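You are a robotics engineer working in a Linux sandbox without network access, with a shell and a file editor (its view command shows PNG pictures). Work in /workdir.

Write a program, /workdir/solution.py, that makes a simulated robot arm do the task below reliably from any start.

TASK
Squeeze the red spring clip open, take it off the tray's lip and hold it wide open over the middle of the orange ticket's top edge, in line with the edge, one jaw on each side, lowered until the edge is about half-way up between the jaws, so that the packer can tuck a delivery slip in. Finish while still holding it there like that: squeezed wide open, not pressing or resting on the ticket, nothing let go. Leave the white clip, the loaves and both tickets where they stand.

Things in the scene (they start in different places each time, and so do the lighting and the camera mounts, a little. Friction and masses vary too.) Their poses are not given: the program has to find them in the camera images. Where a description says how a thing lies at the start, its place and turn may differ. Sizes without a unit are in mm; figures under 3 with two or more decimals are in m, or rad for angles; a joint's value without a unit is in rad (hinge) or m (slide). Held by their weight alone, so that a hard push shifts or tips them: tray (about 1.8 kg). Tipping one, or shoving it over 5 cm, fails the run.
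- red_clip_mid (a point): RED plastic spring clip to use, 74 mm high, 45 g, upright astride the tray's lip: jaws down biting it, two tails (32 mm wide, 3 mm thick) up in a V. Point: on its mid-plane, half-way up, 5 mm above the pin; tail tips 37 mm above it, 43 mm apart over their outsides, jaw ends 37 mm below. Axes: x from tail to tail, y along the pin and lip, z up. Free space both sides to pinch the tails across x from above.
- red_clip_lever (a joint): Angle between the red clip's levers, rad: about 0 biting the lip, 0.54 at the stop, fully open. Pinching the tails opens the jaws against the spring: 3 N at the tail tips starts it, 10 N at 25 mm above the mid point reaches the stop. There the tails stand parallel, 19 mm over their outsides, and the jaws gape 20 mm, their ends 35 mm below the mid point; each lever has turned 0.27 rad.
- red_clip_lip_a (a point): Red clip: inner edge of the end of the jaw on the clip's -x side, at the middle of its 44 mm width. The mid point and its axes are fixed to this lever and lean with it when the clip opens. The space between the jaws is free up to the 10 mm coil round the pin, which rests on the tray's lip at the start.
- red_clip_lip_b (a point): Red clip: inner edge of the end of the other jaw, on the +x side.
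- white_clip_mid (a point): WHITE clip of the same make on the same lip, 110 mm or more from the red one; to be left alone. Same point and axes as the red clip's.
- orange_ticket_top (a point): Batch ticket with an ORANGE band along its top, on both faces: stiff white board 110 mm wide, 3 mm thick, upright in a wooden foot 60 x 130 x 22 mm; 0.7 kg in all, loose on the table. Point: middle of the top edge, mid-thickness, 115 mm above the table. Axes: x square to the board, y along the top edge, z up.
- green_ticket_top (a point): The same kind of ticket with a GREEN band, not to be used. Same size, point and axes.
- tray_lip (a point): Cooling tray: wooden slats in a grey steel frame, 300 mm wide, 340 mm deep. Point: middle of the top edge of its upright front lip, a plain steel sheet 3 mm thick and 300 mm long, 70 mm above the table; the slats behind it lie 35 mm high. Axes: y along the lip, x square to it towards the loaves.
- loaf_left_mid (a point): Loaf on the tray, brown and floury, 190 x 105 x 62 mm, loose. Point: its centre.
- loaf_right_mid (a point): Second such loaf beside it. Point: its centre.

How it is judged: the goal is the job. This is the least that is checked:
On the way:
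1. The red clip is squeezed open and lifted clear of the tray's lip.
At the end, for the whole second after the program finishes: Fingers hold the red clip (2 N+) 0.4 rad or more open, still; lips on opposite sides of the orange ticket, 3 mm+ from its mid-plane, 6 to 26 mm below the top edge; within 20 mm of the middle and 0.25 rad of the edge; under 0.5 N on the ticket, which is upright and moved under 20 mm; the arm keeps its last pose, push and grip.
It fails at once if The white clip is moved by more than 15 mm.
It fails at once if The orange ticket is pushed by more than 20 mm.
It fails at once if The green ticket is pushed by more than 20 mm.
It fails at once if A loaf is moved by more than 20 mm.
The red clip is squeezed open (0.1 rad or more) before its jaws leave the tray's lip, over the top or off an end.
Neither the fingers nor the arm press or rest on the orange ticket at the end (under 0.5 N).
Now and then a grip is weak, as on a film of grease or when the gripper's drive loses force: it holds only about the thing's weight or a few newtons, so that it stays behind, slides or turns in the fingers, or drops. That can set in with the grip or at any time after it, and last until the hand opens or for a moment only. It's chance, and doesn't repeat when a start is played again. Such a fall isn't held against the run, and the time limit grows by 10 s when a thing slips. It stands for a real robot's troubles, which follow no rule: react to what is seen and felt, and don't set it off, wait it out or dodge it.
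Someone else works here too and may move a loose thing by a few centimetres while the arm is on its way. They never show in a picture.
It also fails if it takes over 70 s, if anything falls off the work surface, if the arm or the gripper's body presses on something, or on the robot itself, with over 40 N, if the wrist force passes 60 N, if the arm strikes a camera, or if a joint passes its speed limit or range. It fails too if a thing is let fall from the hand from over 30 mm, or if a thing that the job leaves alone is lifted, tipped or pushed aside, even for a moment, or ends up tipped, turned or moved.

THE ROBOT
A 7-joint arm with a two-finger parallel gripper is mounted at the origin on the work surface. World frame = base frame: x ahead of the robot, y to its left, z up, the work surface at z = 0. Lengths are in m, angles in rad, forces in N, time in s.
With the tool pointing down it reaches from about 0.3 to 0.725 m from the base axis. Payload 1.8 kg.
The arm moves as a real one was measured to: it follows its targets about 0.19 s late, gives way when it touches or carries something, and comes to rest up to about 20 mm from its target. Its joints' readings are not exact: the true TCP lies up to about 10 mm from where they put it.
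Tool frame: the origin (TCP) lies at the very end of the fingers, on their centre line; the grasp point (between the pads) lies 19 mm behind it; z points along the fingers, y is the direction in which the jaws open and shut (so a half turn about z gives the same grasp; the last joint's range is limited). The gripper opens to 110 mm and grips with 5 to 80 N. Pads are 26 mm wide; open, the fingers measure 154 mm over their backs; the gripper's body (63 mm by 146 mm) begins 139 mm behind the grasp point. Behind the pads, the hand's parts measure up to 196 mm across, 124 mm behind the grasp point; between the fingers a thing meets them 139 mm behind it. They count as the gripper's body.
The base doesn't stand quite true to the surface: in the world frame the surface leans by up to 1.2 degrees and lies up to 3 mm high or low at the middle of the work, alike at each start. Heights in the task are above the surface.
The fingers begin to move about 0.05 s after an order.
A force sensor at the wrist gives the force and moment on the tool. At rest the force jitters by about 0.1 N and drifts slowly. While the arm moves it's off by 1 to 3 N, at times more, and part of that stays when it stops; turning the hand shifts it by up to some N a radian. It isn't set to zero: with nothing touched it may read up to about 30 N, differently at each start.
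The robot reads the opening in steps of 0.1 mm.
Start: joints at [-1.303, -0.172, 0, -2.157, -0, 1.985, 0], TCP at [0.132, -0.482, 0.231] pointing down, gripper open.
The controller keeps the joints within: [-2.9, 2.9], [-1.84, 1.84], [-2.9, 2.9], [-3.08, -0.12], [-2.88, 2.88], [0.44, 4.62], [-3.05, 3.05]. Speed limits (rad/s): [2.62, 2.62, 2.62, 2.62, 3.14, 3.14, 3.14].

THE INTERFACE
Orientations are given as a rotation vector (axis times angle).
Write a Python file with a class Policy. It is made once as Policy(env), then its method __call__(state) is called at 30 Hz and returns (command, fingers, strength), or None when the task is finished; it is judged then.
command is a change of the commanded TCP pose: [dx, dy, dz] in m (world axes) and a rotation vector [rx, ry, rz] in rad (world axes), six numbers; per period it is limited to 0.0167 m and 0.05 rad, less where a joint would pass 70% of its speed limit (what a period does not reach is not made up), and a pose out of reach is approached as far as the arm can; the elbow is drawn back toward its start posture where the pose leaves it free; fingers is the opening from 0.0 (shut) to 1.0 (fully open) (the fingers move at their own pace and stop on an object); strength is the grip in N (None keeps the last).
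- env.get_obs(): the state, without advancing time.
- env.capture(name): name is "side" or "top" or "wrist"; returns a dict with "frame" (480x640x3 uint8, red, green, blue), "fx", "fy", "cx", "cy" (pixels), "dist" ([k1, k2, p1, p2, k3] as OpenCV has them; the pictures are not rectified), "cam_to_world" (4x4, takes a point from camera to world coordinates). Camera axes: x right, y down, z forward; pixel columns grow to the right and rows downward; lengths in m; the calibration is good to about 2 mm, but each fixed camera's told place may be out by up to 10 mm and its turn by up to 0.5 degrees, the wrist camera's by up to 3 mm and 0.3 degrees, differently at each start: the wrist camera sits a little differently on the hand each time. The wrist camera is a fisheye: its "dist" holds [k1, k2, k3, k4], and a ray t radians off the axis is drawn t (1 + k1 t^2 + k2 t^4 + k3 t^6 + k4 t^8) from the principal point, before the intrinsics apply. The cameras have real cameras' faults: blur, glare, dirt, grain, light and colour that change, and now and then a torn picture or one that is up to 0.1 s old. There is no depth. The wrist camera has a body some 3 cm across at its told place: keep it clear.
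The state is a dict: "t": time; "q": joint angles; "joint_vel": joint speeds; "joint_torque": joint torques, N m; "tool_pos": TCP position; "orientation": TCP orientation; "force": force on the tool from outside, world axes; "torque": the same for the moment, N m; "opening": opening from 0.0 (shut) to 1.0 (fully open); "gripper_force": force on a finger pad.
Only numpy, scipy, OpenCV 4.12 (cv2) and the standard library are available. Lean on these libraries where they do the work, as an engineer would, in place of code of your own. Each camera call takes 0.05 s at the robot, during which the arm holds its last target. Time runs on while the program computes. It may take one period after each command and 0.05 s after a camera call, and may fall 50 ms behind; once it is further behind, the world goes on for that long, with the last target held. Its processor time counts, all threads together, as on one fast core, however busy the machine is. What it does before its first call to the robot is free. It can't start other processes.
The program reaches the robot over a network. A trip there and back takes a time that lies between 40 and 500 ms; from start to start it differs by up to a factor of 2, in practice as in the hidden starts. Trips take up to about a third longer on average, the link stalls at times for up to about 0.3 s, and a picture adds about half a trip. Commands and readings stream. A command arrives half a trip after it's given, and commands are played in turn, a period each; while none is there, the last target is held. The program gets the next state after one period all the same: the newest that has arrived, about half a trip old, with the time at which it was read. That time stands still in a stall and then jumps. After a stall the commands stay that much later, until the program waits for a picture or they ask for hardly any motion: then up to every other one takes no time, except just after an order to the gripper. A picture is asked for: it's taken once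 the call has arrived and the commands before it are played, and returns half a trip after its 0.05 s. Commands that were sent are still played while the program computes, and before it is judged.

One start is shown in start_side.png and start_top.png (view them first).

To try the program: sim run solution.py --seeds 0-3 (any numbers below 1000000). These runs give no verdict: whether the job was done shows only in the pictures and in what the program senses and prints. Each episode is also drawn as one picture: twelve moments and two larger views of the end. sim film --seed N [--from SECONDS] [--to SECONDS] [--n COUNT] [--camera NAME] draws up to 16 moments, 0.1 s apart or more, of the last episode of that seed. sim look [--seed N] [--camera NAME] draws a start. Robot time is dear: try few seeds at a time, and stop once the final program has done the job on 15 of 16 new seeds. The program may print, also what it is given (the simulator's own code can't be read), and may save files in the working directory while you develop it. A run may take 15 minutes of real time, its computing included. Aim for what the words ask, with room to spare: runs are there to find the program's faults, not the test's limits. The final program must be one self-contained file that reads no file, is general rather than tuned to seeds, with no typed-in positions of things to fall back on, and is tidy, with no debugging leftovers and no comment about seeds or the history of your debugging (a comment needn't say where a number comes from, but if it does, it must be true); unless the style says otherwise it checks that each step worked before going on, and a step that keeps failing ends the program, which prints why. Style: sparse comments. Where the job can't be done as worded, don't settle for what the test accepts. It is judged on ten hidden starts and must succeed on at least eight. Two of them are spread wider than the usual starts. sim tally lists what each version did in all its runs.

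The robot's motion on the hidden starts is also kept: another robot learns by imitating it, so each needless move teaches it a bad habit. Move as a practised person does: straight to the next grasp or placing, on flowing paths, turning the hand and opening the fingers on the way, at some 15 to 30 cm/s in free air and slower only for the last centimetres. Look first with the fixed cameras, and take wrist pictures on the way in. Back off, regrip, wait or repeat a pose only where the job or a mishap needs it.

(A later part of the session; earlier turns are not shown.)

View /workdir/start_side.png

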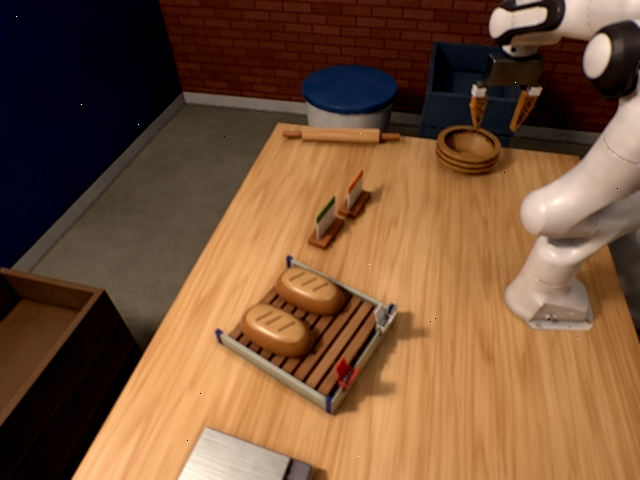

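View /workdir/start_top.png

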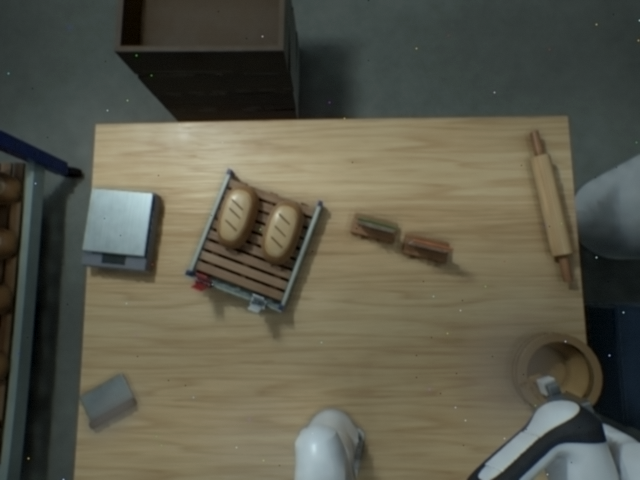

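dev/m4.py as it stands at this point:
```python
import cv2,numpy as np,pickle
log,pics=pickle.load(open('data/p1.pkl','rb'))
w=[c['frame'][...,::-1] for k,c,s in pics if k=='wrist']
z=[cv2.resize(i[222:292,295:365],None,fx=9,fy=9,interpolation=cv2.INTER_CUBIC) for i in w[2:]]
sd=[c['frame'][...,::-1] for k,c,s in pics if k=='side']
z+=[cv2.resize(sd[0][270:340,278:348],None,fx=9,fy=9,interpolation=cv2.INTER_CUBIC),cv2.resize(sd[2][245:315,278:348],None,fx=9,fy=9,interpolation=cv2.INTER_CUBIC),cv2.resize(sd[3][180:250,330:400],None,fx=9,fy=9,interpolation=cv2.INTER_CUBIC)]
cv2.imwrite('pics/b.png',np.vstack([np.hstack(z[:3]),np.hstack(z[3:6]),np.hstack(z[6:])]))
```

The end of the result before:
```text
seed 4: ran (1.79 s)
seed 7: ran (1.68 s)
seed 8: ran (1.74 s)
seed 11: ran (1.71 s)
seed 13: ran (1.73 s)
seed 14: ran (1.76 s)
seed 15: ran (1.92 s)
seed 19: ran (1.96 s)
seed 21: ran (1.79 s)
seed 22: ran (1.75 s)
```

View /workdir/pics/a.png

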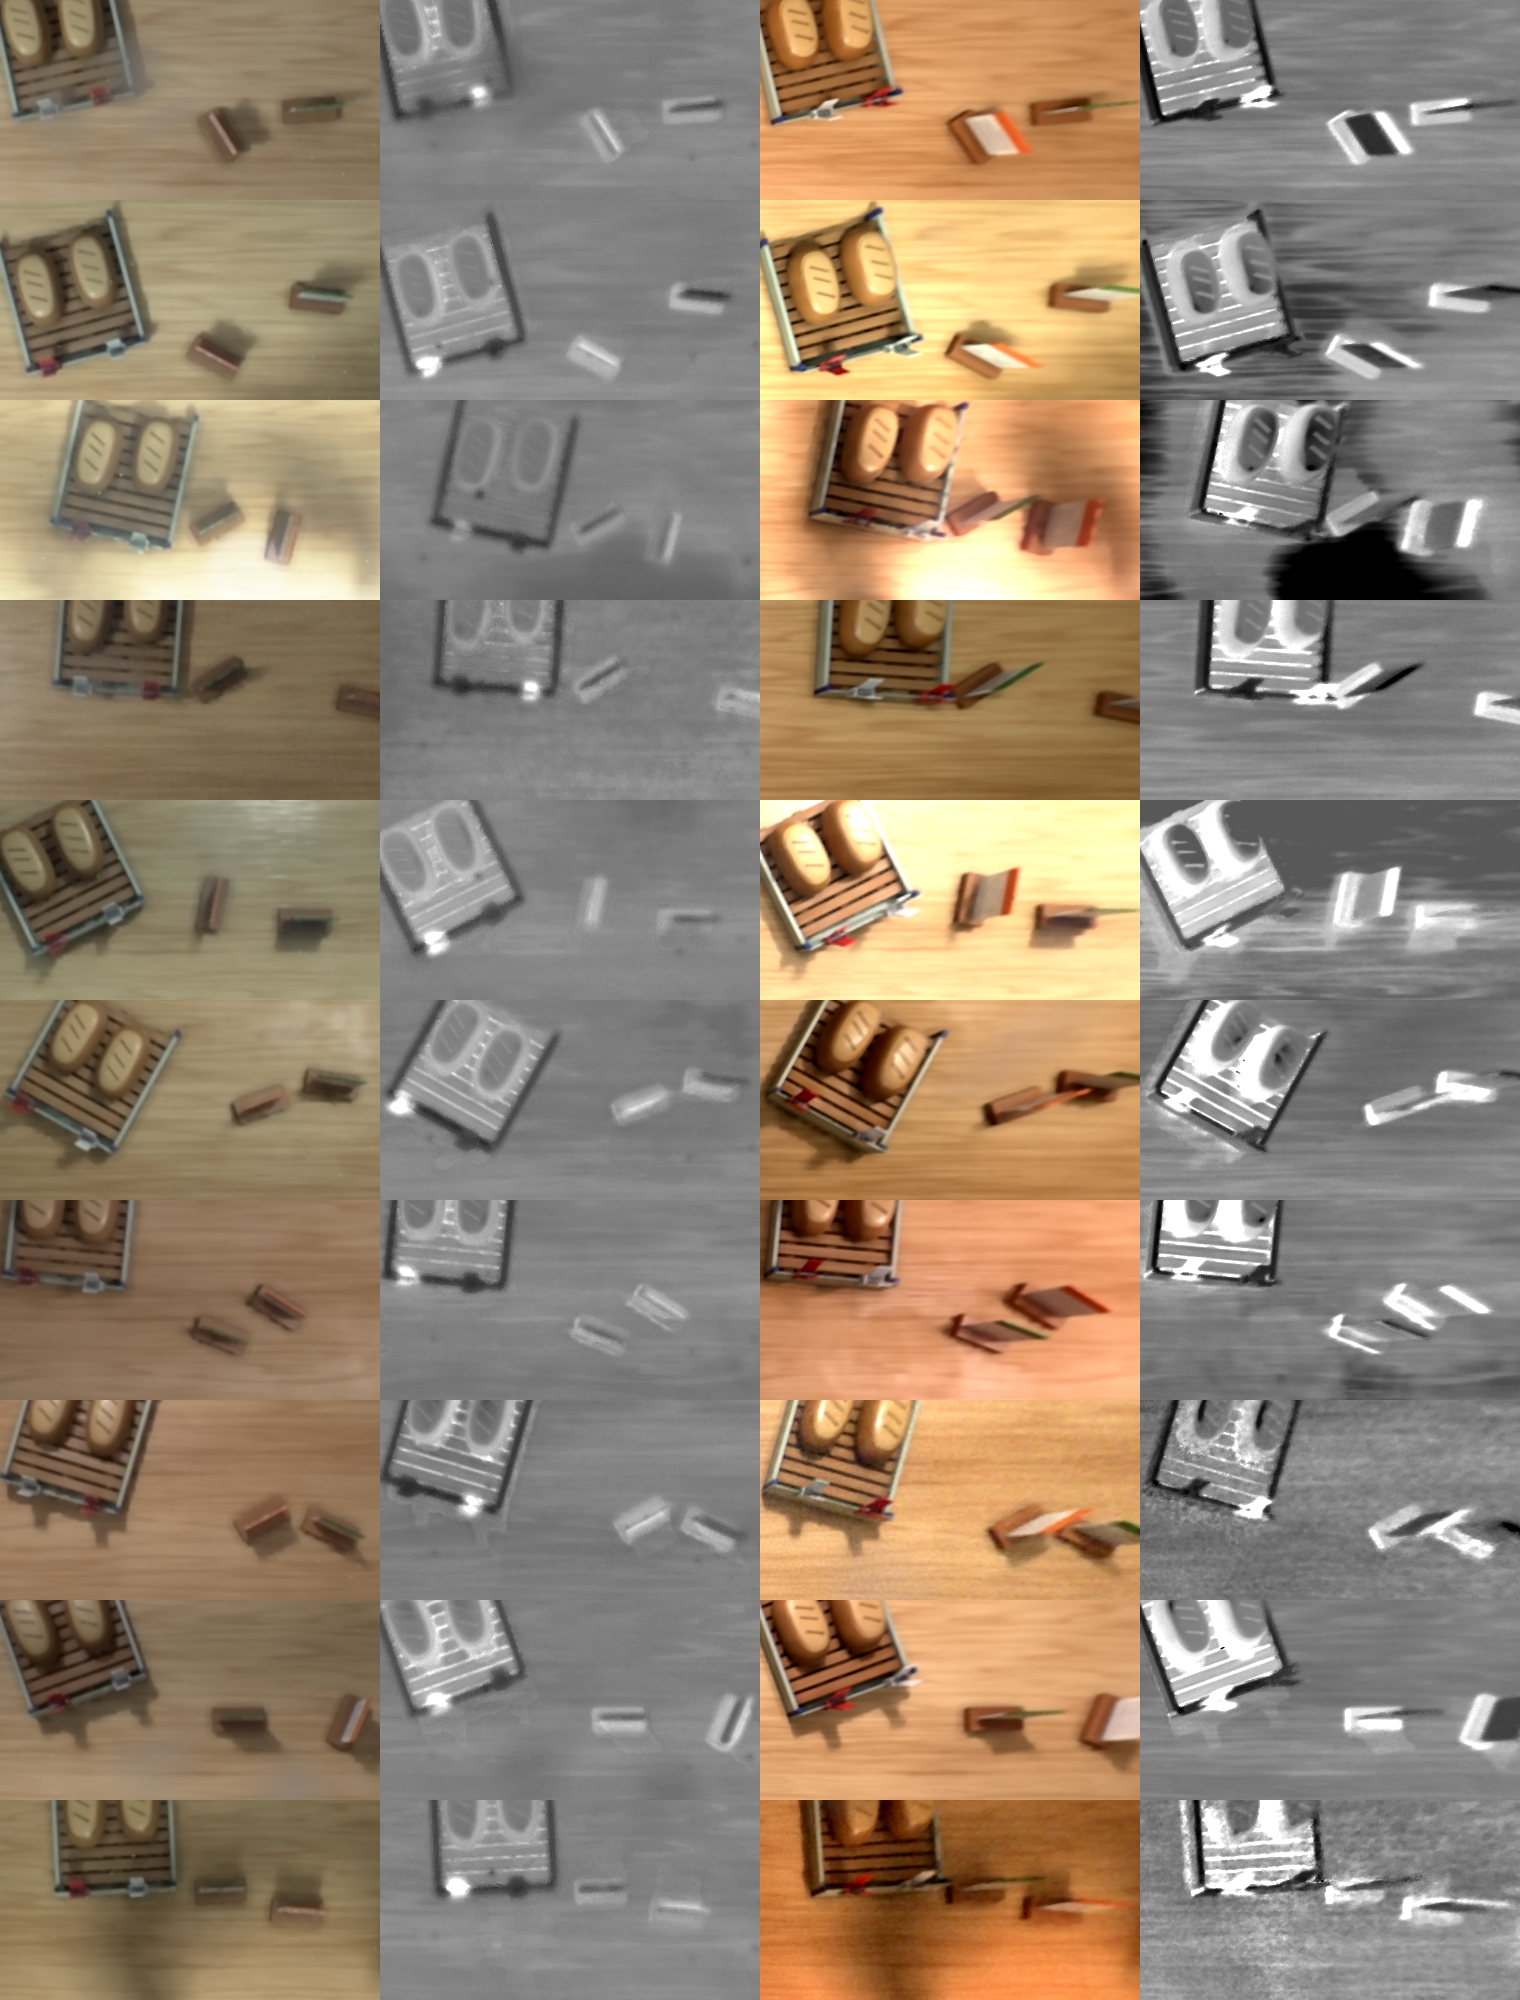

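```bash
cd /workdir; cat > dev/vis.py <<'E'
"""Take the red spring clip off the tray's lip and hold it open astride the orange ticket."""
import itertools
from collections import deque

import cv2
import numpy as np
from scipy.spatial.transform import Rotation

cv2.setNumThreads(1)

UP = np.array([0.0, 0.0, 1.0])
CLIP_HEIGHT = 0.080
TICKET_HEIGHT = 0.115
BAND = 0.020


class Failure(Exception):
    pass


def wrap(angle, period=2 * np.pi):
    return (angle + period / 2) % period - period / 2


def heading(yaw):
    return np.array([np.cos(yaw), np.sin(yaw), 0.0])


def box(xs, ys, zs):
    return np.array(list(itertools.product(xs, ys, zs)), float)


def placed(points, pose):
    """Poses of standing things are (x, y, z, yaw), their local x along the lip or the edge."""
    c, s = np.cos(pose[3]), np.sin(pose[3])
    return points @ np.array([[c, s, 0], [-s, c, 0], [0, 0, 1]]) + pose[:3]


def closed_tail(side):
    tail = box((-0.016, 0.016), (0.0065 * side, 0.0095 * side), (0.012, 0.0462))
    return Rotation.from_euler("x", -0.27 * side).apply(tail) - 0.005 * UP


CLIP_TAILS = [closed_tail(1), closed_tail(-1)]
TICKET_BAND = [box((-0.055, 0.055), (-0.0016, 0.0016), (-BAND, 0))]


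# ---------------------------------------------------------------- pictures

class View:
    def __init__(self, shot, fisheye):
        self.model = cv2.fisheye if fisheye else cv2
        self.K = np.array([[shot["fx"], 0, shot["cx"]], [0, shot["fy"], shot["cy"]], [0, 0, 1.0]])
        self.dist = np.asarray(shot["dist"], float)
        self.pose = np.asarray(shot["cam_to_world"], float)
        frame = shot["frame"] if fisheye else cv2.medianBlur(shot["frame"], 3)
        self.rgb = cv2.GaussianBlur(frame.astype(np.float32), (0, 0), 0.6)
        self.log = np.log(self.rgb + 12)
        self.warmth = self.log[..., 0] - self.log[..., 1]
        self.redness = self.warmth - 0.7 * np.maximum(self.log[..., 1] - self.log[..., 2], 0)
        self.hidden = np.zeros(frame.shape[:2], np.uint8)

    def project(self, points):
        local = (points - self.pose[:3, 3]) @ self.pose[:3, :3]
        zero = np.zeros(3)
        return self.model.projectPoints(local[None], zero, zero, self.K, self.dist)[0].reshape(-1, 2)

    def flatten(self, image, grid, z):
        """The image as it would lie on the level plane at height z."""
        plane = np.array([[grid.step, 0, grid.origin[0]], [0, grid.step, grid.origin[1]], [0, 0, z]])
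        plane[:, 2] -= self.pose[:3, 3]
        to_grid = np.linalg.inv(self.pose[:3, :3].T @ plane)
        maps = self.model.initUndistortRectifyMap(self.K, self.dist, np.eye(3), to_grid, grid.size, cv2.CV_32FC1)
        return cv2.remap(image, *maps, cv2.INTER_LINEAR, borderMode=cv2.BORDER_REPLICATE)


class Grid:
    def __init__(self, low, high, step):
        self.origin, self.step = np.array(low, float), step
        self.size = tuple(int(round(n)) + 1 for n in (np.array(high) - low) / step)
        self.xy = self.origin + step * np.dstack(np.meshgrid(*map(np.arange, self.size)))

    def mean_over(self, image, rects, yaw):
        """At each cell, the image's mean over rectangles (x, y, length, width) turned by yaw."""
        n = int(max(np.hypot(abs(x) + a / 2, abs(y) + b / 2) for x, y, a, b in rects) / self.step) + 1
        gx, gy = np.meshgrid(*[np.arange(-n, n + 1) * self.step] * 2)
        u, v = gx * np.cos(yaw) + gy * np.sin(yaw), gy * np.cos(yaw) - gx * np.sin(yaw)
        kernel = sum(np.clip(np.minimum(a / 2 - abs(u - x), b / 2 - abs(v - y)) / self.step + 0.5, 0, 1)
                     for x, y, a, b in rects)
        return cv2.filter2D(image, -1, (kernel / kernel.sum()).astype(np.float32))

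    def ridge(self, image, yaw, width, flank):
        """How far a stripe as long as a ticket stands above both its flanks."""
        middle, left, right = (self.mean_over(image, [(0, y, 0.105, width)], yaw) for y in (0, flank, -flank))
        return middle - np.maximum(left, right)

    def best(self, scores, yaws, z):
        k, row, col = np.unravel_index(np.argmax(scores), np.shape(scores))
        return np.array([*self.xy[row, col], z, yaws[k]]), scores[k][row, col]


def against_background(image, size):
    small = cv2.resize(image, None, fx=0.25, fy=0.25, interpolation=cv2.INTER_AREA)
    low, span = small.min(), np.ptp(small) + 1e-6
    median = cv2.medianBlur(((small - low) / span * 255).astype(np.uint8), size // 4 | 1)
    return image - cv2.resize(median.astype(np.float32) * span / 255 + low, image.shape[::-1])


def find_tray(top):
    """The tray's centre, from the grey U of its frame; its local x runs towards the loaves."""
    grid = Grid((0.2, -0.65), (1.0, 0.65), 0.005)
    warmth = top.flatten(top.warmth, grid, 0.055)
    grey = cv2.morphologyEx(warmth, cv2.MORPH_BLACKHAT, np.ones((9, 9), np.uint8))
    grey = np.minimum(grey, np.percentile(grey, 98))
    frame = [(-0.165, 0, 0.014, 0.30), (0, 0.146, 0.34, 0.012), (0, -0.146, 0.34, 0.012)]
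    yaws = np.radians(np.arange(-75, 76, 3.0))
    return grid.best([grid.mean_over(grey, frame, yaw) for yaw in yaws], yaws, 0)[0]


def find_clip(top, side, tray):
    lip = tray[:3] - 0.168 * heading(tray[3])
    grid = Grid(lip[:2] - 0.2, lip[:2] + 0.2, 0.003)
    score = 0
    for view, slack in ((top, 1), (side, 11)):
        red = cv2.GaussianBlur(view.flatten(view.redness, grid, 0.095), (0, 0), 3)
        red -= np.median(red)
        score = score + cv2.dilate(red, np.ones((slack, slack), np.uint8))
    offset = grid.xy - lip[:2]
    on_lip = (abs(offset @ heading(tray[3])[:2]) < 0.03) & (np.linalg.norm(offset, axis=2) < 0.17)
    return grid.best([score * on_lip], [tray[3] + np.pi / 2], CLIP_HEIGHT)


def find_ticket(top, side, tray):
    """A brown foot seen from above with an orange stripe over it in both views."""
    grid = Grid((0.22, -0.66), (0.84, 0.6), 0.004)
    warm = against_background(top.flatten(top.warmth, grid, 0.02), 60)
    dark = -against_background(top.flatten(top.log[..., 1], grid, 0.02), 60)
    foot = np.clip(warm / 0.1, 0, 1) + np.clip(dark / 0.4, 0, 1)
    bands = [view.flatten(view.warmth, grid, TICKET_HEIGHT - BAND / 2) for view in (top, side)]
    ring = [(0, 0.045, 0.16, 0.016), (0, -0.045, 0.16, 0.016), (0.08, 0, 0.016, 0.07), (-0.08, 0, 0.016, 0.07)]
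    off_tray = np.ones(foot.shape, bool)
    offset = grid.xy - tray[:2]
    off_tray = (abs(offset @ heading(tray[3])[:2]) > 0.19) | (abs(offset @ heading(tray[3] + np.pi / 2)[:2]) > 0.17)
    yaws = np.radians(np.arange(0, 180, 10.0))
    scores = []
    for yaw in yaws:
        footing = grid.mean_over(foot, [(0, 0, 0.13, 0.06)], yaw) - grid.mean_over(foot, ring, yaw)
        above = cv2.dilate(grid.ridge(bands[0], yaw, 0.006, 0.014), np.ones((3, 3), np.uint8))
        aslant = cv2.dilate(grid.ridge(bands[1], yaw, 0.008, 0.024), np.ones((11, 11), np.uint8))
        stripe = np.clip(above / 0.06, 0, 1) + np.clip(aslant / 0.2, 0, 1.5)
        scores.append(np.maximum(footing, 0) * (0.2 + stripe) * off_tray)
    global DBG; DBG=(grid,np.max(scores,0))
    return grid.best(scores, yaws, TICKET_HEIGHT)
E
cat > dev/t_fix.py <<'E'
import vis as S,pickle,glob,time,numpy as np,cv2,sys
np.set_printoptions(precision=3,suppress=True)
ims=[];nom=pickle.load(open('data/fix_0.pkl','rb'))
for f in sorted(glob.glob('data/fix_*')):
    d=pickle.load(open(f,'rb'));t0=time.time();top,side=S.View(d['top'],0),S.View(d['side'],0)
    tray=S.find_tray(top);t1=time.time();c,cs=S.find_clip(top,side,tray);k,ks=S.find_ticket(top,side,tray)
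    g,m=S.DBG;far=np.linalg.norm(g.xy-k[:2],axis=2)>.07
    print(f,tray,c,'%.2f'%cs,k,'%.2f 2nd %.2f'%(ks,m[far].max()),g.xy[far][m[far].argmax()],'%.2f %.2f'%(t1-t0,time.time()-t1))
    im=d['top']['frame'][...,::-1].copy()
    for P in (S.placed(np.array([[.17,.15,.055],[-.17,.15,.055],[-.17,-.15,.055],[.17,-.15,.055]]),tray),S.placed(np.array([[.02,0,.015],[-.02,0,.015]]),c),S.placed(np.array([[.055,0,0],[-.055,0,0]]),k)):
        cv2.polylines(im,[(top.project(P)*16).astype('i4')],False,(0,255,0),1,cv2.LINE_AA,4)
    ims.append(im[110:360,120:560])
while len(ims)%4:ims.append(ims[0]*0)
cv2.imwrite('pics/a.png',np.vstack([np.hstack(ims[i:i+4]) for i in range(0,len(ims),4)]))
E
python3 dev/t_fix.py
```

View /workdir/pics/a.png

```text
data/fix_0.pkl [0.695 0.295 0.    0.209] [0.559 0.192 0.08  1.78 ] 1.09 [ 0.464 -0.104  0.115  0.524] 2.57 2nd 0.83 [ 0.536 -0.304] 0.15 0.34
data/fix_1.pkl [0.57  0.27  0.    0.262] [0.394 0.315 0.08  1.833] 1.41 [ 0.408 -0.084  0.115  1.047] 3.62 2nd 1.19 [ 0.524 -0.332] 0.13 0.34
data/fix_11.pkl [ 0.625  0.135  0.    -0.209] [0.489 0.234 0.08  1.361] 0.85 [ 0.46  -0.256  0.115  2.967] 2.33 2nd 0.58 [ 0.84 -0.66] 0.13 0.34
data/fix_13.pkl [ 0.74   0.15   0.    -0.052] [0.573 0.073 0.08  1.518] 1.60 [ 0.544 -0.46   0.115  1.396] 3.58 2nd 1.33 [ 0.524 -0.528] 0.13 0.34
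data/fix_14.pkl [0.635 0.295 0.    0.471] [0.453 0.304 0.08  2.042] 1.42 [ 0.544 -0.08   0.115  2.967] 3.13 2nd 1.16 [0.404 0.328] 0.13 0.34
data/fix_15.pkl [ 0.64   0.21   0.    -0.524] [0.532 0.379 0.08  1.047] 2.12 [ 0.536 -0.196  0.115  1.92 ] 2.51 2nd 2.02 [0.52  0.384] 0.13 0.35
data/fix_19.pkl [ 0.755  0.265  0.    -0.105] [0.61  0.365 0.08  1.466] 1.91 [ 0.532 -0.236  0.115  1.047] 3.56 2nd 1.34 [ 0.272 -0.612] 0.14 0.35
data/fix_21.pkl [ 0.72   0.25   0.    -0.262] [0.535 0.21  0.08  1.309] 1.56 [ 0.5   -0.204  0.115  2.094] 3.17 2nd 1.47 [0.512 0.208] 0.14 0.36
data/fix_22.pkl [0.715 0.28  0.    0.367] [0.544 0.29  0.08  1.937] 1.55 [ 0.508 -0.388  0.115  2.618] 1.82 2nd 1.62 [ 0.484 -0.144] 0.14 0.35
data/fix_4.pkl [0.735 0.165 0.    0.052] [0.574 0.244 0.08  1.623] 2.00 [ 0.528 -0.292  0.115  1.396] 1.82 2nd 1.31 [ 0.276 -0.564] 0.13 0.34
data/fix_7.pkl [ 0.575  0.325  0.    -0.209] [0.427 0.436 0.08  1.361] 1.62 [ 0.44  -0.036  0.115  1.396] 2.56 2nd 1.41 [0.408 0.464] 0.13 0.33
data/fix_8.pkl [ 0.625  0.155  0.    -0.105] [0.474 0.231 0.08  1.466] 1.19 [ 0.488 -0.092  0.115  0.349] 3.63 2nd 1.45 [ 0.484 -0.296] 0.13 0.34
```

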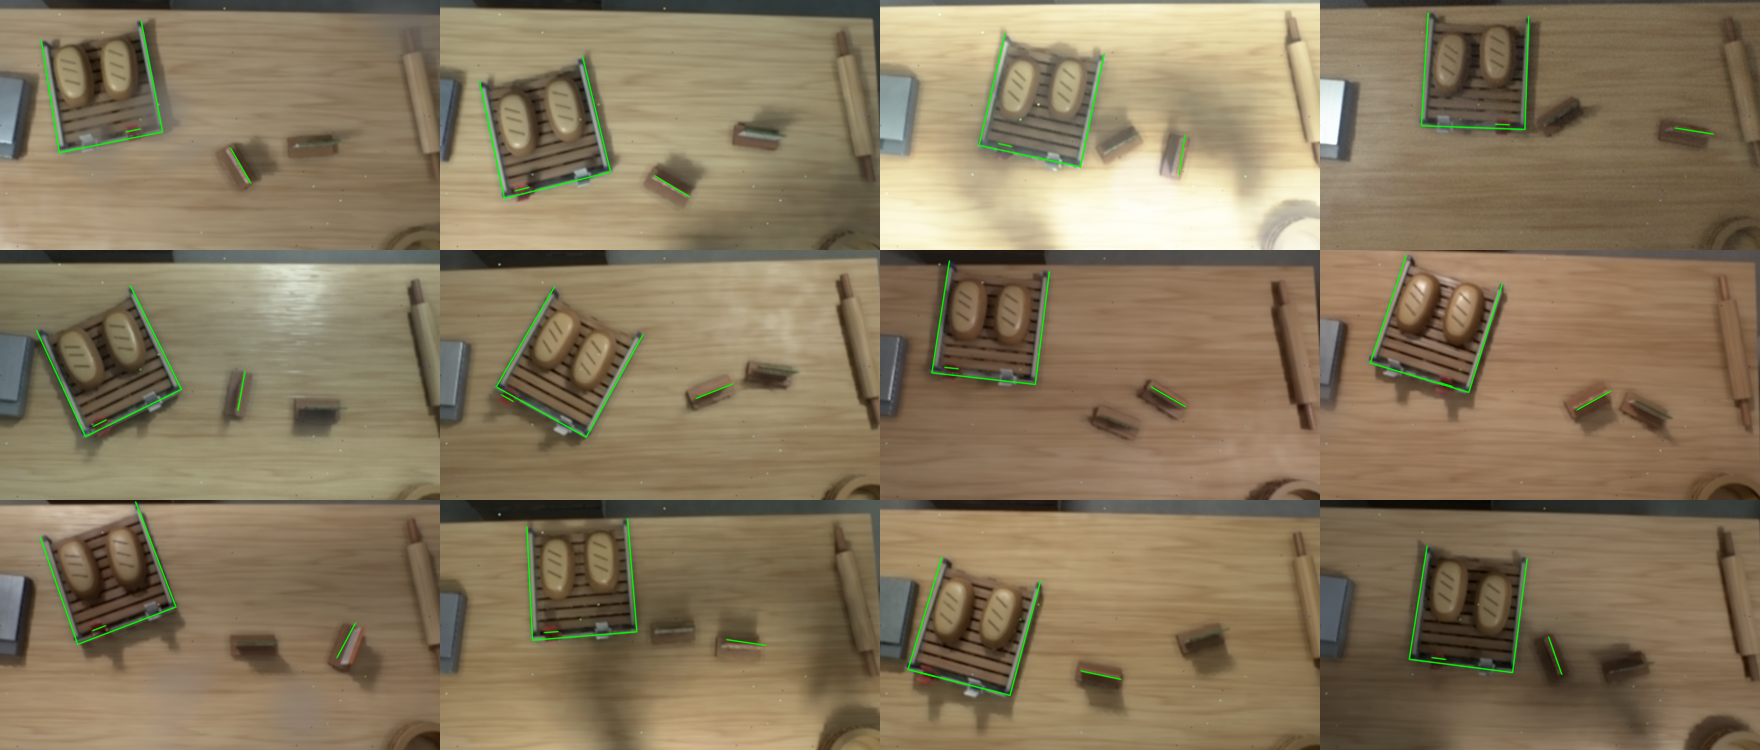

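```bash
cd /workdir; python3 - <<'E'
s=open('dev/vis.py').read()
i=s.index('def find_ticket')
s=s[:i]+'''def find_ticket(top, side, tray):
    """A brown foot seen from above, with a stripe over it that is orange and not green."""
    grid = Grid((0.24, -0.62), (0.82, 0.58), 0.005)
    warm = against_background(top.flatten(top.warmth, grid, 0.02), 60)
    dark = -against_background(top.flatten(top.log[..., 1], grid, 0.02), 60)
    foot = np.clip(warm / 0.1, 0, 1) + np.clip(dark / 0.4, 0, 1)
    ring = [(0, 0.045, 0.16, 0.016), (0, -0.045, 0.16, 0.016), (0.08, 0, 0.016, 0.07), (-0.08, 0, 0.016, 0.07)]
    offset = grid.xy - tray[:2]
    off_tray = (abs(offset @ heading(tray[3])[:2]) > 0.22) | (abs(offset @ heading(tray[3] + np.pi / 2)[:2]) > 0.18)
    z = TICKET_HEIGHT - BAND / 2
    above, aslant = (view.flatten(view.warmth, grid, z) for view in (top, side))
    green = side.flatten(side.greenness, grid, z)
    yaws = np.radians(np.arange(0, 180, 10.0))
    scores = []
    for yaw in yaws:
        footing = grid.mean_over(foot, [(0, 0, 0.13, 0.06)], yaw) - grid.mean_over(foot, ring, yaw)
        stripe = (np.clip(spread(grid.ridge(above, yaw, 0.006, 0.014), 3) / 0.06, 0, 1)
                  + np.clip(spread(grid.ridge(aslant, yaw, 0.008, 0.024), 9) / 0.2, 0, 1.5)
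                  - np.clip(spread(grid.ridge(green, yaw, 0.008, 0.024), 9) / 0.1, 0, 1.5))
        scores.append(np.maximum(footing, 0) * (0.3 + stripe) * off_tray)
    global DBG; DBG=(grid,np.max(scores,0))
    return grid.best(scores, yaws, TICKET_HEIGHT)


def search_clip(view, guess):
    grid = Grid(guess[:2] - 0.12, guess[:2] + 0.12, 0.002)
    red = view.flatten(view.redness, grid, guess[2] + 0.025)
    ring = [(0, 0.032, 0.05, 0.01), (0, -0.032, 0.05, 0.01), (0.034, 0, 0.01, 0.05), (-0.034, 0, 0.01, 0.05)]
    tails = [grid.mean_over(red, [(0, y, 0.03, 0.01)], guess[3]) for y in (0.013, -0.013)]
    return grid.best([np.minimum(*tails) - grid.mean_over(red, ring, guess[3])], guess[3:], guess[2])


def search_ticket(view, guess, reach, turn):
    grid = Grid(guess[:2] - reach, guess[:2] + reach, reach / 60)
    z = guess[2] - BAND / 3
    warmth = view.flatten(view.warmth, grid, z)
    seen = view.flatten(view.hidden, grid, z) == 0
    warmth[~seen] = np.median(warmth[seen])
    yaws = guess[3] + np.arange(-turn, turn + 0.01, 0.06)
    return grid.best([grid.ridge(warmth, yaw, 0.004, 0.012) for yaw in yaws], yaws, guess[2])


def outline(view, parts, pose):
    """Points on the silhouettes of convex parts: local places, pixels, outward normals, weights."""
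    samples = []
    for corners in parts:
        pixels = view.project(placed(corners, pose))
        hull = cv2.convexHull(pixels.astype(np.float32), returnPoints=False).ravel()
        for i, j in zip(hull, np.roll(hull, -1)):
            side = pixels[j] - pixels[i]
            length = np.linalg.norm(side)
            joins_body = len(parts) > 1 and max(corners[i, 2], corners[j, 2]) < 0.015
            if length > 1.2 and not joins_body:
                count = int(np.clip(length / 3, 1, 16))
                for u in (np.arange(count) + 1) / (count + 1):
                    samples.append([*(corners[i] + u * (corners[j] - corners[i])), side[1] / length, -side[0] / length])
    samples = np.array(samples)
    return samples[:, :3], samples[:, 3:]


def edge_offsets(view, pixels, normals, reach):
    """How far out along each normal the warm colour ends, and whether such an edge was seen."""
    steps = np.arange(-reach - 3, reach + 3.01, 0.25)
    lines = (pixels[:, None] + steps[None, :, None] * normals[:, None]).astype(np.float32)
    warmth = cv2.remap(view.warmth, lines, None, cv2.INTER_CUBIC)
    rgb = cv2.remap(view.rgb, lines, None, cv2.INTER_CUBIC)
    covered = cv2.remap(view.hidden, lines, None, cv2.INTER_NEAREST, borderValue=1)
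    drop = (np.roll(warmth, 4, 1) - np.roll(warmth, -4, 1)) * (abs(steps) <= reach)
    at, rows = drop.argmax(1), np.arange(len(pixels))
    at = np.clip(at, 12, len(steps) - 13)
    contrast = rgb[rows, at - 6] - rgb[rows, at + 6]
    shade = np.einsum("nsc,nc->ns", rgb, contrast)
    slope = np.maximum(np.roll(shade, 2, 1) - np.roll(shade, -2, 1), 0)
    slope *= abs(np.arange(len(steps)) - at[:, None]) <= 7
    peak = np.maximum(slope - 0.6 * slope.max(1, keepdims=True), 0) + 1e-9
    return peak @ steps / peak.sum(1), (drop[rows, at] > 0.04) & (covered[rows, at] == 0)


def fit_outline(view, parts, guess, sigma):
    """Pose, information matrix and share of the visible outline that was found."""
    pose, prior = guess.copy(), np.diag(1 / np.array(sigma) ** 2)
    for reach, scale in ((6, 2.5), (5, 1.5), (3, 1.0), (2, 0.6), (2, 0.6)):
        points, normals = outline(view, parts, pose)
        pixels = view.project(placed(points, pose))
        jac = np.stack([np.sum((view.project(placed(points, pose + d)) - pixels) * normals, 1) / 1e-4
                        for d in 1e-4 * np.eye(4)], 1)
        offsets, found = edge_offsets(view, pixels, normals, reach)
        step = np.zeros(4)
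        for _ in range(4):
            miss = offsets - jac @ step
            info = jac.T * (found / (1 + (miss / scale) ** 2) / 0.7 ** 2)
            step = np.linalg.solve(info @ jac + prior, info @ offsets + prior @ (guess - pose))
        pose = pose + step
    visible = cv2.remap(view.hidden, pixels[None].astype(np.float32), None, cv2.INTER_NEAREST, borderValue=1)[0] == 0
    global DBG; DBG=(pixels+normals*offsets[:,None],found,miss)
    return pose, info @ jac, np.sum(found & (abs(miss) < 1)) / max(visible.sum(), 12)
'''
s=s.replace('''        self.hidden =''','''        self.greenness = self.log[..., 1] - 0.75 * self.log[..., 0] - 0.25 * self.log[..., 2]
        self.hidden =''')
s=s.replace('def against_background','''def spread(image, cells):
    return cv2.dilate(image, np.ones((cells, cells), np.uint8))


def against_background''').replace("cv2.dilate(red, np.ones((slack, slack), np.uint8))","spread(red, slack)")
s=s.replace('''

class Grid:''','''
    def hide(self, corners):
        hull = cv2.convexHull(np.round(self.project(corners)).astype(np.int32))
        cv2.fillConvexPoly(self.hidden, hull, 1)


class Grid:''')
open('dev/vis.py','w').write(s)
E
python3 dev/t_fix.py
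cat > dev/t_w.py <<'E'
import vis as S,pickle,time,numpy as np,cv2
from scipy.spatial.transform import Rotation as R
np.set_printoptions(precision=4,suppress=True)
log,pics=pickle.load(open('data/p1.pkl','rb'))
W=[(c,s) for k,c,s in pics if k=='wrist'];ims=[]
def draw(v,c,parts,p,half=45,k=7):
    o=np.round(v.project(p[None,:3])[0]).astype(int)-half
    im=cv2.resize(cv2.getRectSubPix(c['frame'][...,::-1].copy(),(2*half+1,2*half+1),tuple(map(float,o+half))),None,fx=k,fy=k,interpolation=cv2.INTER_CUBIC)
    f=lambda u:((u-o+.5)*k-.5)
    for part in parts: cv2.polylines(im,[cv2.convexHull(f(v.project(S.placed(part,p))).astype('i4'))],True,(0,255,0))
    for u,ok in zip(*S.DBG[:2]): cv2.circle(im,tuple(f(u).astype(int).tolist()),2,(255,0,0) if ok else (0,0,0),-1)
    return im
for i in (1,2,3):
    c,s=W[i];t0=time.time();v=S.View(c,1);g,sc=S.search_clip(v,np.array([.559,.192,.08,1.78]));p,I,q=S.fit_outline(v,S.CLIP_TAILS,g,[.02,.02,.03,.1])
    print(g,'%.2f'%sc,p,np.sqrt(np.diag(np.linalg.inv(I))),q,time.time()-t0);ims.append(draw(v,c,S.CLIP_TAILS,p))
for i in (0,1,6):
    c,s=W[i];t0=time.time();v=S.View(c,1)
    T=R.from_rotvec(s['orientation'])
    if i==6: v.hide(T.apply(S.box((-.06,.028),(-.018,.018),(0,.045)))+s['tool_pos'])
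    g,sc=S.search_ticket(v,np.array([.464,-.104,.115,.524]),.12,.4);p,I,q=S.fit_outline(v,S.TICKET_BAND,g,[.02,.02,.015,.1])
    print(g,'%.2f'%sc,p,np.sqrt(np.diag(np.linalg.inv(I))),q,time.time()-t0);ims.append(draw(v,c,S.TICKET_BAND,p))
cv2.imwrite('pics/b.png',np.vstack([np.hstack(ims[:3]),np.hstack(ims[3:])]))
E
python3 dev/t_w.py
```

View /workdir/pics/b.png

```text
data/fix_0.pkl [0.695 0.295 0.    0.209] [0.559 0.192 0.08  1.78 ] 1.09 [ 0.465 -0.105  0.115  0.524] 2.22 2nd 0.54 [ 0.4   -0.135] 0.16 0.33
data/fix_1.pkl [0.57  0.27  0.    0.262] [0.394 0.315 0.08  1.833] 1.41 [ 0.41  -0.09   0.115  1.047] 2.27 2nd 1.26 [ 0.525 -0.33 ] 0.13 0.32
data/fix_11.pkl [ 0.625  0.135  0.    -0.209] [0.489 0.234 0.08  1.361] 0.85 [ 0.46  -0.26   0.115  2.967] 2.39 2nd 0.62 [ 0.53 -0.27] 0.13 0.32
data/fix_13.pkl [ 0.74   0.15   0.    -0.052] [0.573 0.073 0.08  1.518] 1.60 [ 0.545 -0.465  0.115  1.396] 3.62 2nd 1.20 [ 0.53  -0.535] 0.13 0.33
data/fix_14.pkl [0.635 0.295 0.    0.471] [0.453 0.304 0.08  2.042] 1.42 [ 0.545 -0.08   0.115  2.967] 3.17 2nd 0.97 [ 0.475 -0.065] 0.12 0.34
data/fix_15.pkl [ 0.64   0.21   0.    -0.524] [0.532 0.379 0.08  1.047] 2.12 [ 0.535 -0.195  0.115  1.92 ] 2.62 2nd 1.27 [0.51  0.425] 0.13 0.33
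data/fix_19.pkl [ 0.755  0.265  0.    -0.105] [0.61  0.365 0.08  1.466] 1.91 [ 0.535 -0.24   0.115  1.047] 3.08 2nd 0.83 [ 0.78 -0.62] 0.13 0.32
data/fix_21.pkl [ 0.72   0.25   0.    -0.262] [0.535 0.21  0.08  1.309] 1.56 [ 0.505 -0.21   0.115  2.094] 2.54 2nd 0.64 [0.48 0.21] 0.13 0.35
data/fix_22.pkl [0.715 0.28  0.    0.367] [0.544 0.29  0.08  1.937] 1.55 [ 0.51  -0.39   0.115  2.618] 2.01 2nd 1.43 [ 0.475 -0.14 ] 0.14 0.35
data/fix_4.pkl [0.735 0.165 0.    0.052] [0.574 0.244 0.08  1.623] 2.00 [ 0.535 -0.3    0.115  1.396] 1.54 2nd 1.09 [ 0.275 -0.565] 0.13 0.34
data/fix_7.pkl [ 0.575  0.325  0.    -0.209] [0.427 0.436 0.08  1.361] 1.62 [ 0.44  -0.035  0.115  1.571] 2.30 2nd 0.71 [ 0.53 -0.33] 0.13 0.32
data/fix_8.pkl [ 0.625  0.155  0.    -0.105] [0.474 0.231 0.08  1.466] 1.19 [ 0.49  -0.09   0.115  0.349] 3.48 2nd 1.46 [ 0.485 -0.29 ] 0.13 0.31
[0.549 0.184 0.08  1.78 ] 0.71 [0.5508 0.1869 0.0707 1.8176] [0.0004 0.0008 0.0036 0.0206] 1.0 0.016408205032348633
[0.551 0.184 0.08  1.78 ] 0.63 [0.5497 0.1874 0.0756 1.8139] [0.0003 0.0006 0.0022 0.0146] 1.0 0.01783299446105957
[0.549 0.184 0.08  1.78 ] 0.61 [0.549  0.1878 0.0783 1.7946] [0.0002 0.0004 0.0013 0.0118] 0.8974358974358975 0.013087272644042969
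[ 0.464 -0.11   0.115  0.544] 0.37 [ 0.4639 -0.106   0.1087  0.5506] [0.0009 0.0021 0.0052 0.0109] 0.9444444444444444 0.053589820861816406
[ 0.464 -0.11   0.115  0.484] 0.19 [ 0.464  -0.1047  0.119   0.5637] [0.0015 0.0034 0.0048 0.0089] 0.7894736842105263 0.05554819107055664
[ 0.422 -0.134  0.115  0.544] 0.07 [ 0.422  -0.1348  0.1186  0.5679] [3.0072 1.8893 0.2167 0.0734] 0.25 0.06011605262756348
```

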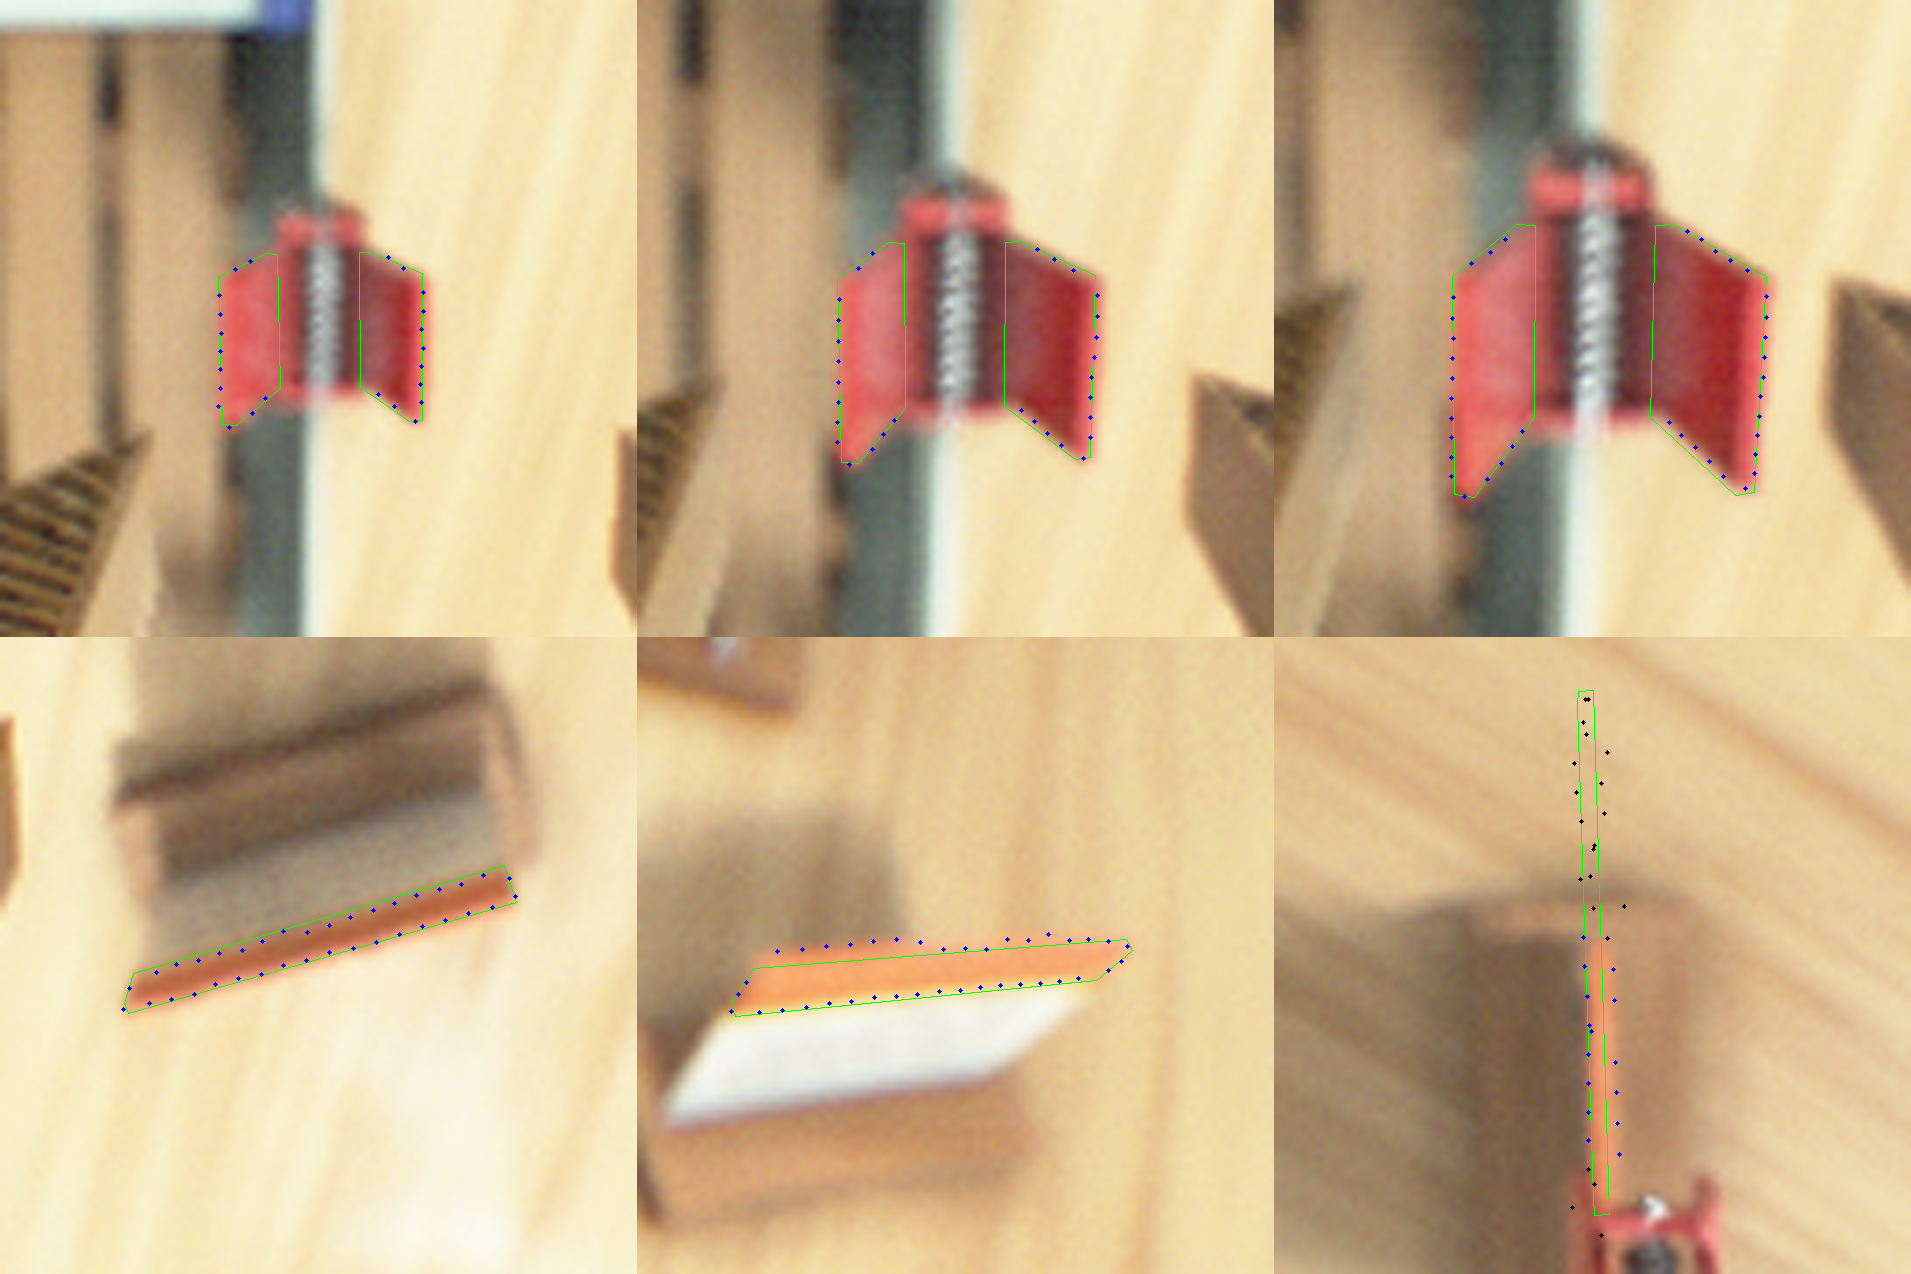

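```bash
cd /workdir; python3 - <<'E'
s=open('dev/vis.py').read()
s=s.replace('''        self.rgb = cv2.GaussianBlur(frame.astype(np.float32), (0, 0), 0.6)
        self.log = np.log(self.rgb + 12)
        self.warmth = self.log[..., 0] - self.log[..., 1]
''','''        rgb = cv2.GaussianBlur(frame.astype(np.float32), (0, 0), 0.6)
        self.light = cv2.GaussianBlur(cv2.LUT(frame, LINEAR), (0, 0), 0.6)
        self.log = np.log(rgb + 12)
        self.warmth = self.log[..., 0] - self.log[..., 1]
        self.glow = 2 * np.log((rgb[..., 0] + 180) / (rgb[..., 1] + 180))
''').replace("BAND = 0.020","BAND = 0.022\nLINEAR = (np.arange(256, dtype=np.float32) / 255) ** 2.2")
s=s.replace("cv2.remap(view.rgb,","cv2.remap(view.light,").replace("cv2.remap(view.warmth, lines","cv2.remap(view.glow, lines").replace("warmth = view.flatten(view.warmth, grid, z)","warmth = view.flatten(view.glow, grid, z)")
s+='''

def open_clip():
    """Parts of the open clip about its pin, bottom first, with how red each is."""
    parts = []
    for side in (1, -1):
        jaw = np.vstack([box((-0.022, 0.022), (0.0100 * side, 0.0130 * side), (-0.030,)),
                         box((-0.022, 0.022), (0.0065 * side, 0.0095 * side), (0.0,))])
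        parts.append((jaw, 1))
    parts.append((box((-0.015, 0.015), (-0.005, 0.005), (-0.003, 0.003)), 0))
    for side in (1, -1):
        parts.append((box((0.0155 * side, 0.018 * side), (-0.008, 0.008), (-0.005, 0.005)), 1))
    for side in (1, -1):
        parts.append((box((-0.016, 0.016), (0.0065 * side, 0.0095 * side), (0.0, 0.0462)), 1))
    return parts
'''
open('dev/vis.py','w').write(s)
E
sed -i 's/\[.02,.02,.03,.1\]/[.02,.02,.03,.1]/' dev/t_w.py; python3 dev/t_w.py
cat > dev/t_h.py <<'E'
import vis as S,pickle,time,numpy as np,cv2
from scipy.spatial.transform import Rotation as R
np.set_printoptions(precision=4,suppress=True)
log,pics=pickle.load(open('data/p1.pkl','rb'))
W=[(c,s) for k,c,s in pics if k=='wrist'];ims=[]
s=W[4][1];Rt=R.from_rotvec(s['orientation']);pin=Rt.inv().apply(np.array([.549,.1875,.0755])-s['tool_pos']);print(pin);pin[1]=.001
rows=[]
for i in (4,5,6):
    c,s=W[i];v=S.View(c,1);Rt=R.from_rotvec(s['orientation']);o=np.array([295,222]);k=9
    im=cv2.resize(c['frame'][222:292,295:365,::-1],None,fx=k,fy=k,interpolation=cv2.INTER_CUBIC)
    r=cv2.resize(np.clip(v.redness[222:292,295:365]*200+60,0,255).astype('u1'),None,fx=k,fy=k,interpolation=cv2.INTER_CUBIC);r=np.dstack([r]*3)
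    for P,_ in S.open_clip():
        u=(v.project(Rt.apply(P*[1,-1,-1]+pin)+s['tool_pos'])-o+.5)*k-.5
        cv2.polylines(im,[cv2.convexHull(u.astype('i4'))],True,(0,255,0))
    rows.append(np.vstack([im,r]))
cv2.imwrite('pics/a.png',np.hstack(rows))
E
python3 dev/t_h.py
```

View /workdir/pics/a.png

```text
[0.549 0.184 0.08  1.78 ] 0.71 [0.5508 0.1855 0.0775 1.8012] [0.0004 0.0008 0.0035 0.0193] 1.0 0.025035381317138672
[0.551 0.184 0.08  1.78 ] 0.63 [0.5499 0.1861 0.0797 1.7977] [0.0003 0.0005 0.002  0.0135] 0.967741935483871 0.019247770309448242
[0.549 0.184 0.08  1.78 ] 0.61 [0.5491 0.1869 0.08   1.7932] [0.0002 0.0004 0.0013 0.0109] 0.9230769230769231 0.014463663101196289
[ 0.466 -0.108  0.115  0.544] 0.35 [ 0.4641 -0.1068  0.1118  0.5508] [0.0009 0.002  0.005  0.01  ] 1.0 0.05553317070007324
[ 0.466 -0.108  0.115  0.544] 0.22 [ 0.4643 -0.1033  0.1232  0.5642] [0.0016 0.0038 0.0056 0.0089] 0.8157894736842105 0.05529046058654785
[ 0.424 -0.132  0.115  0.544] 0.07 [ 0.4234 -0.1322  0.1222  0.5382] [1.7273 1.0828 0.1085 0.0786] 0.4838709677419355 0.0582880973815918
[0.0004 0.0031 0.0167]
```

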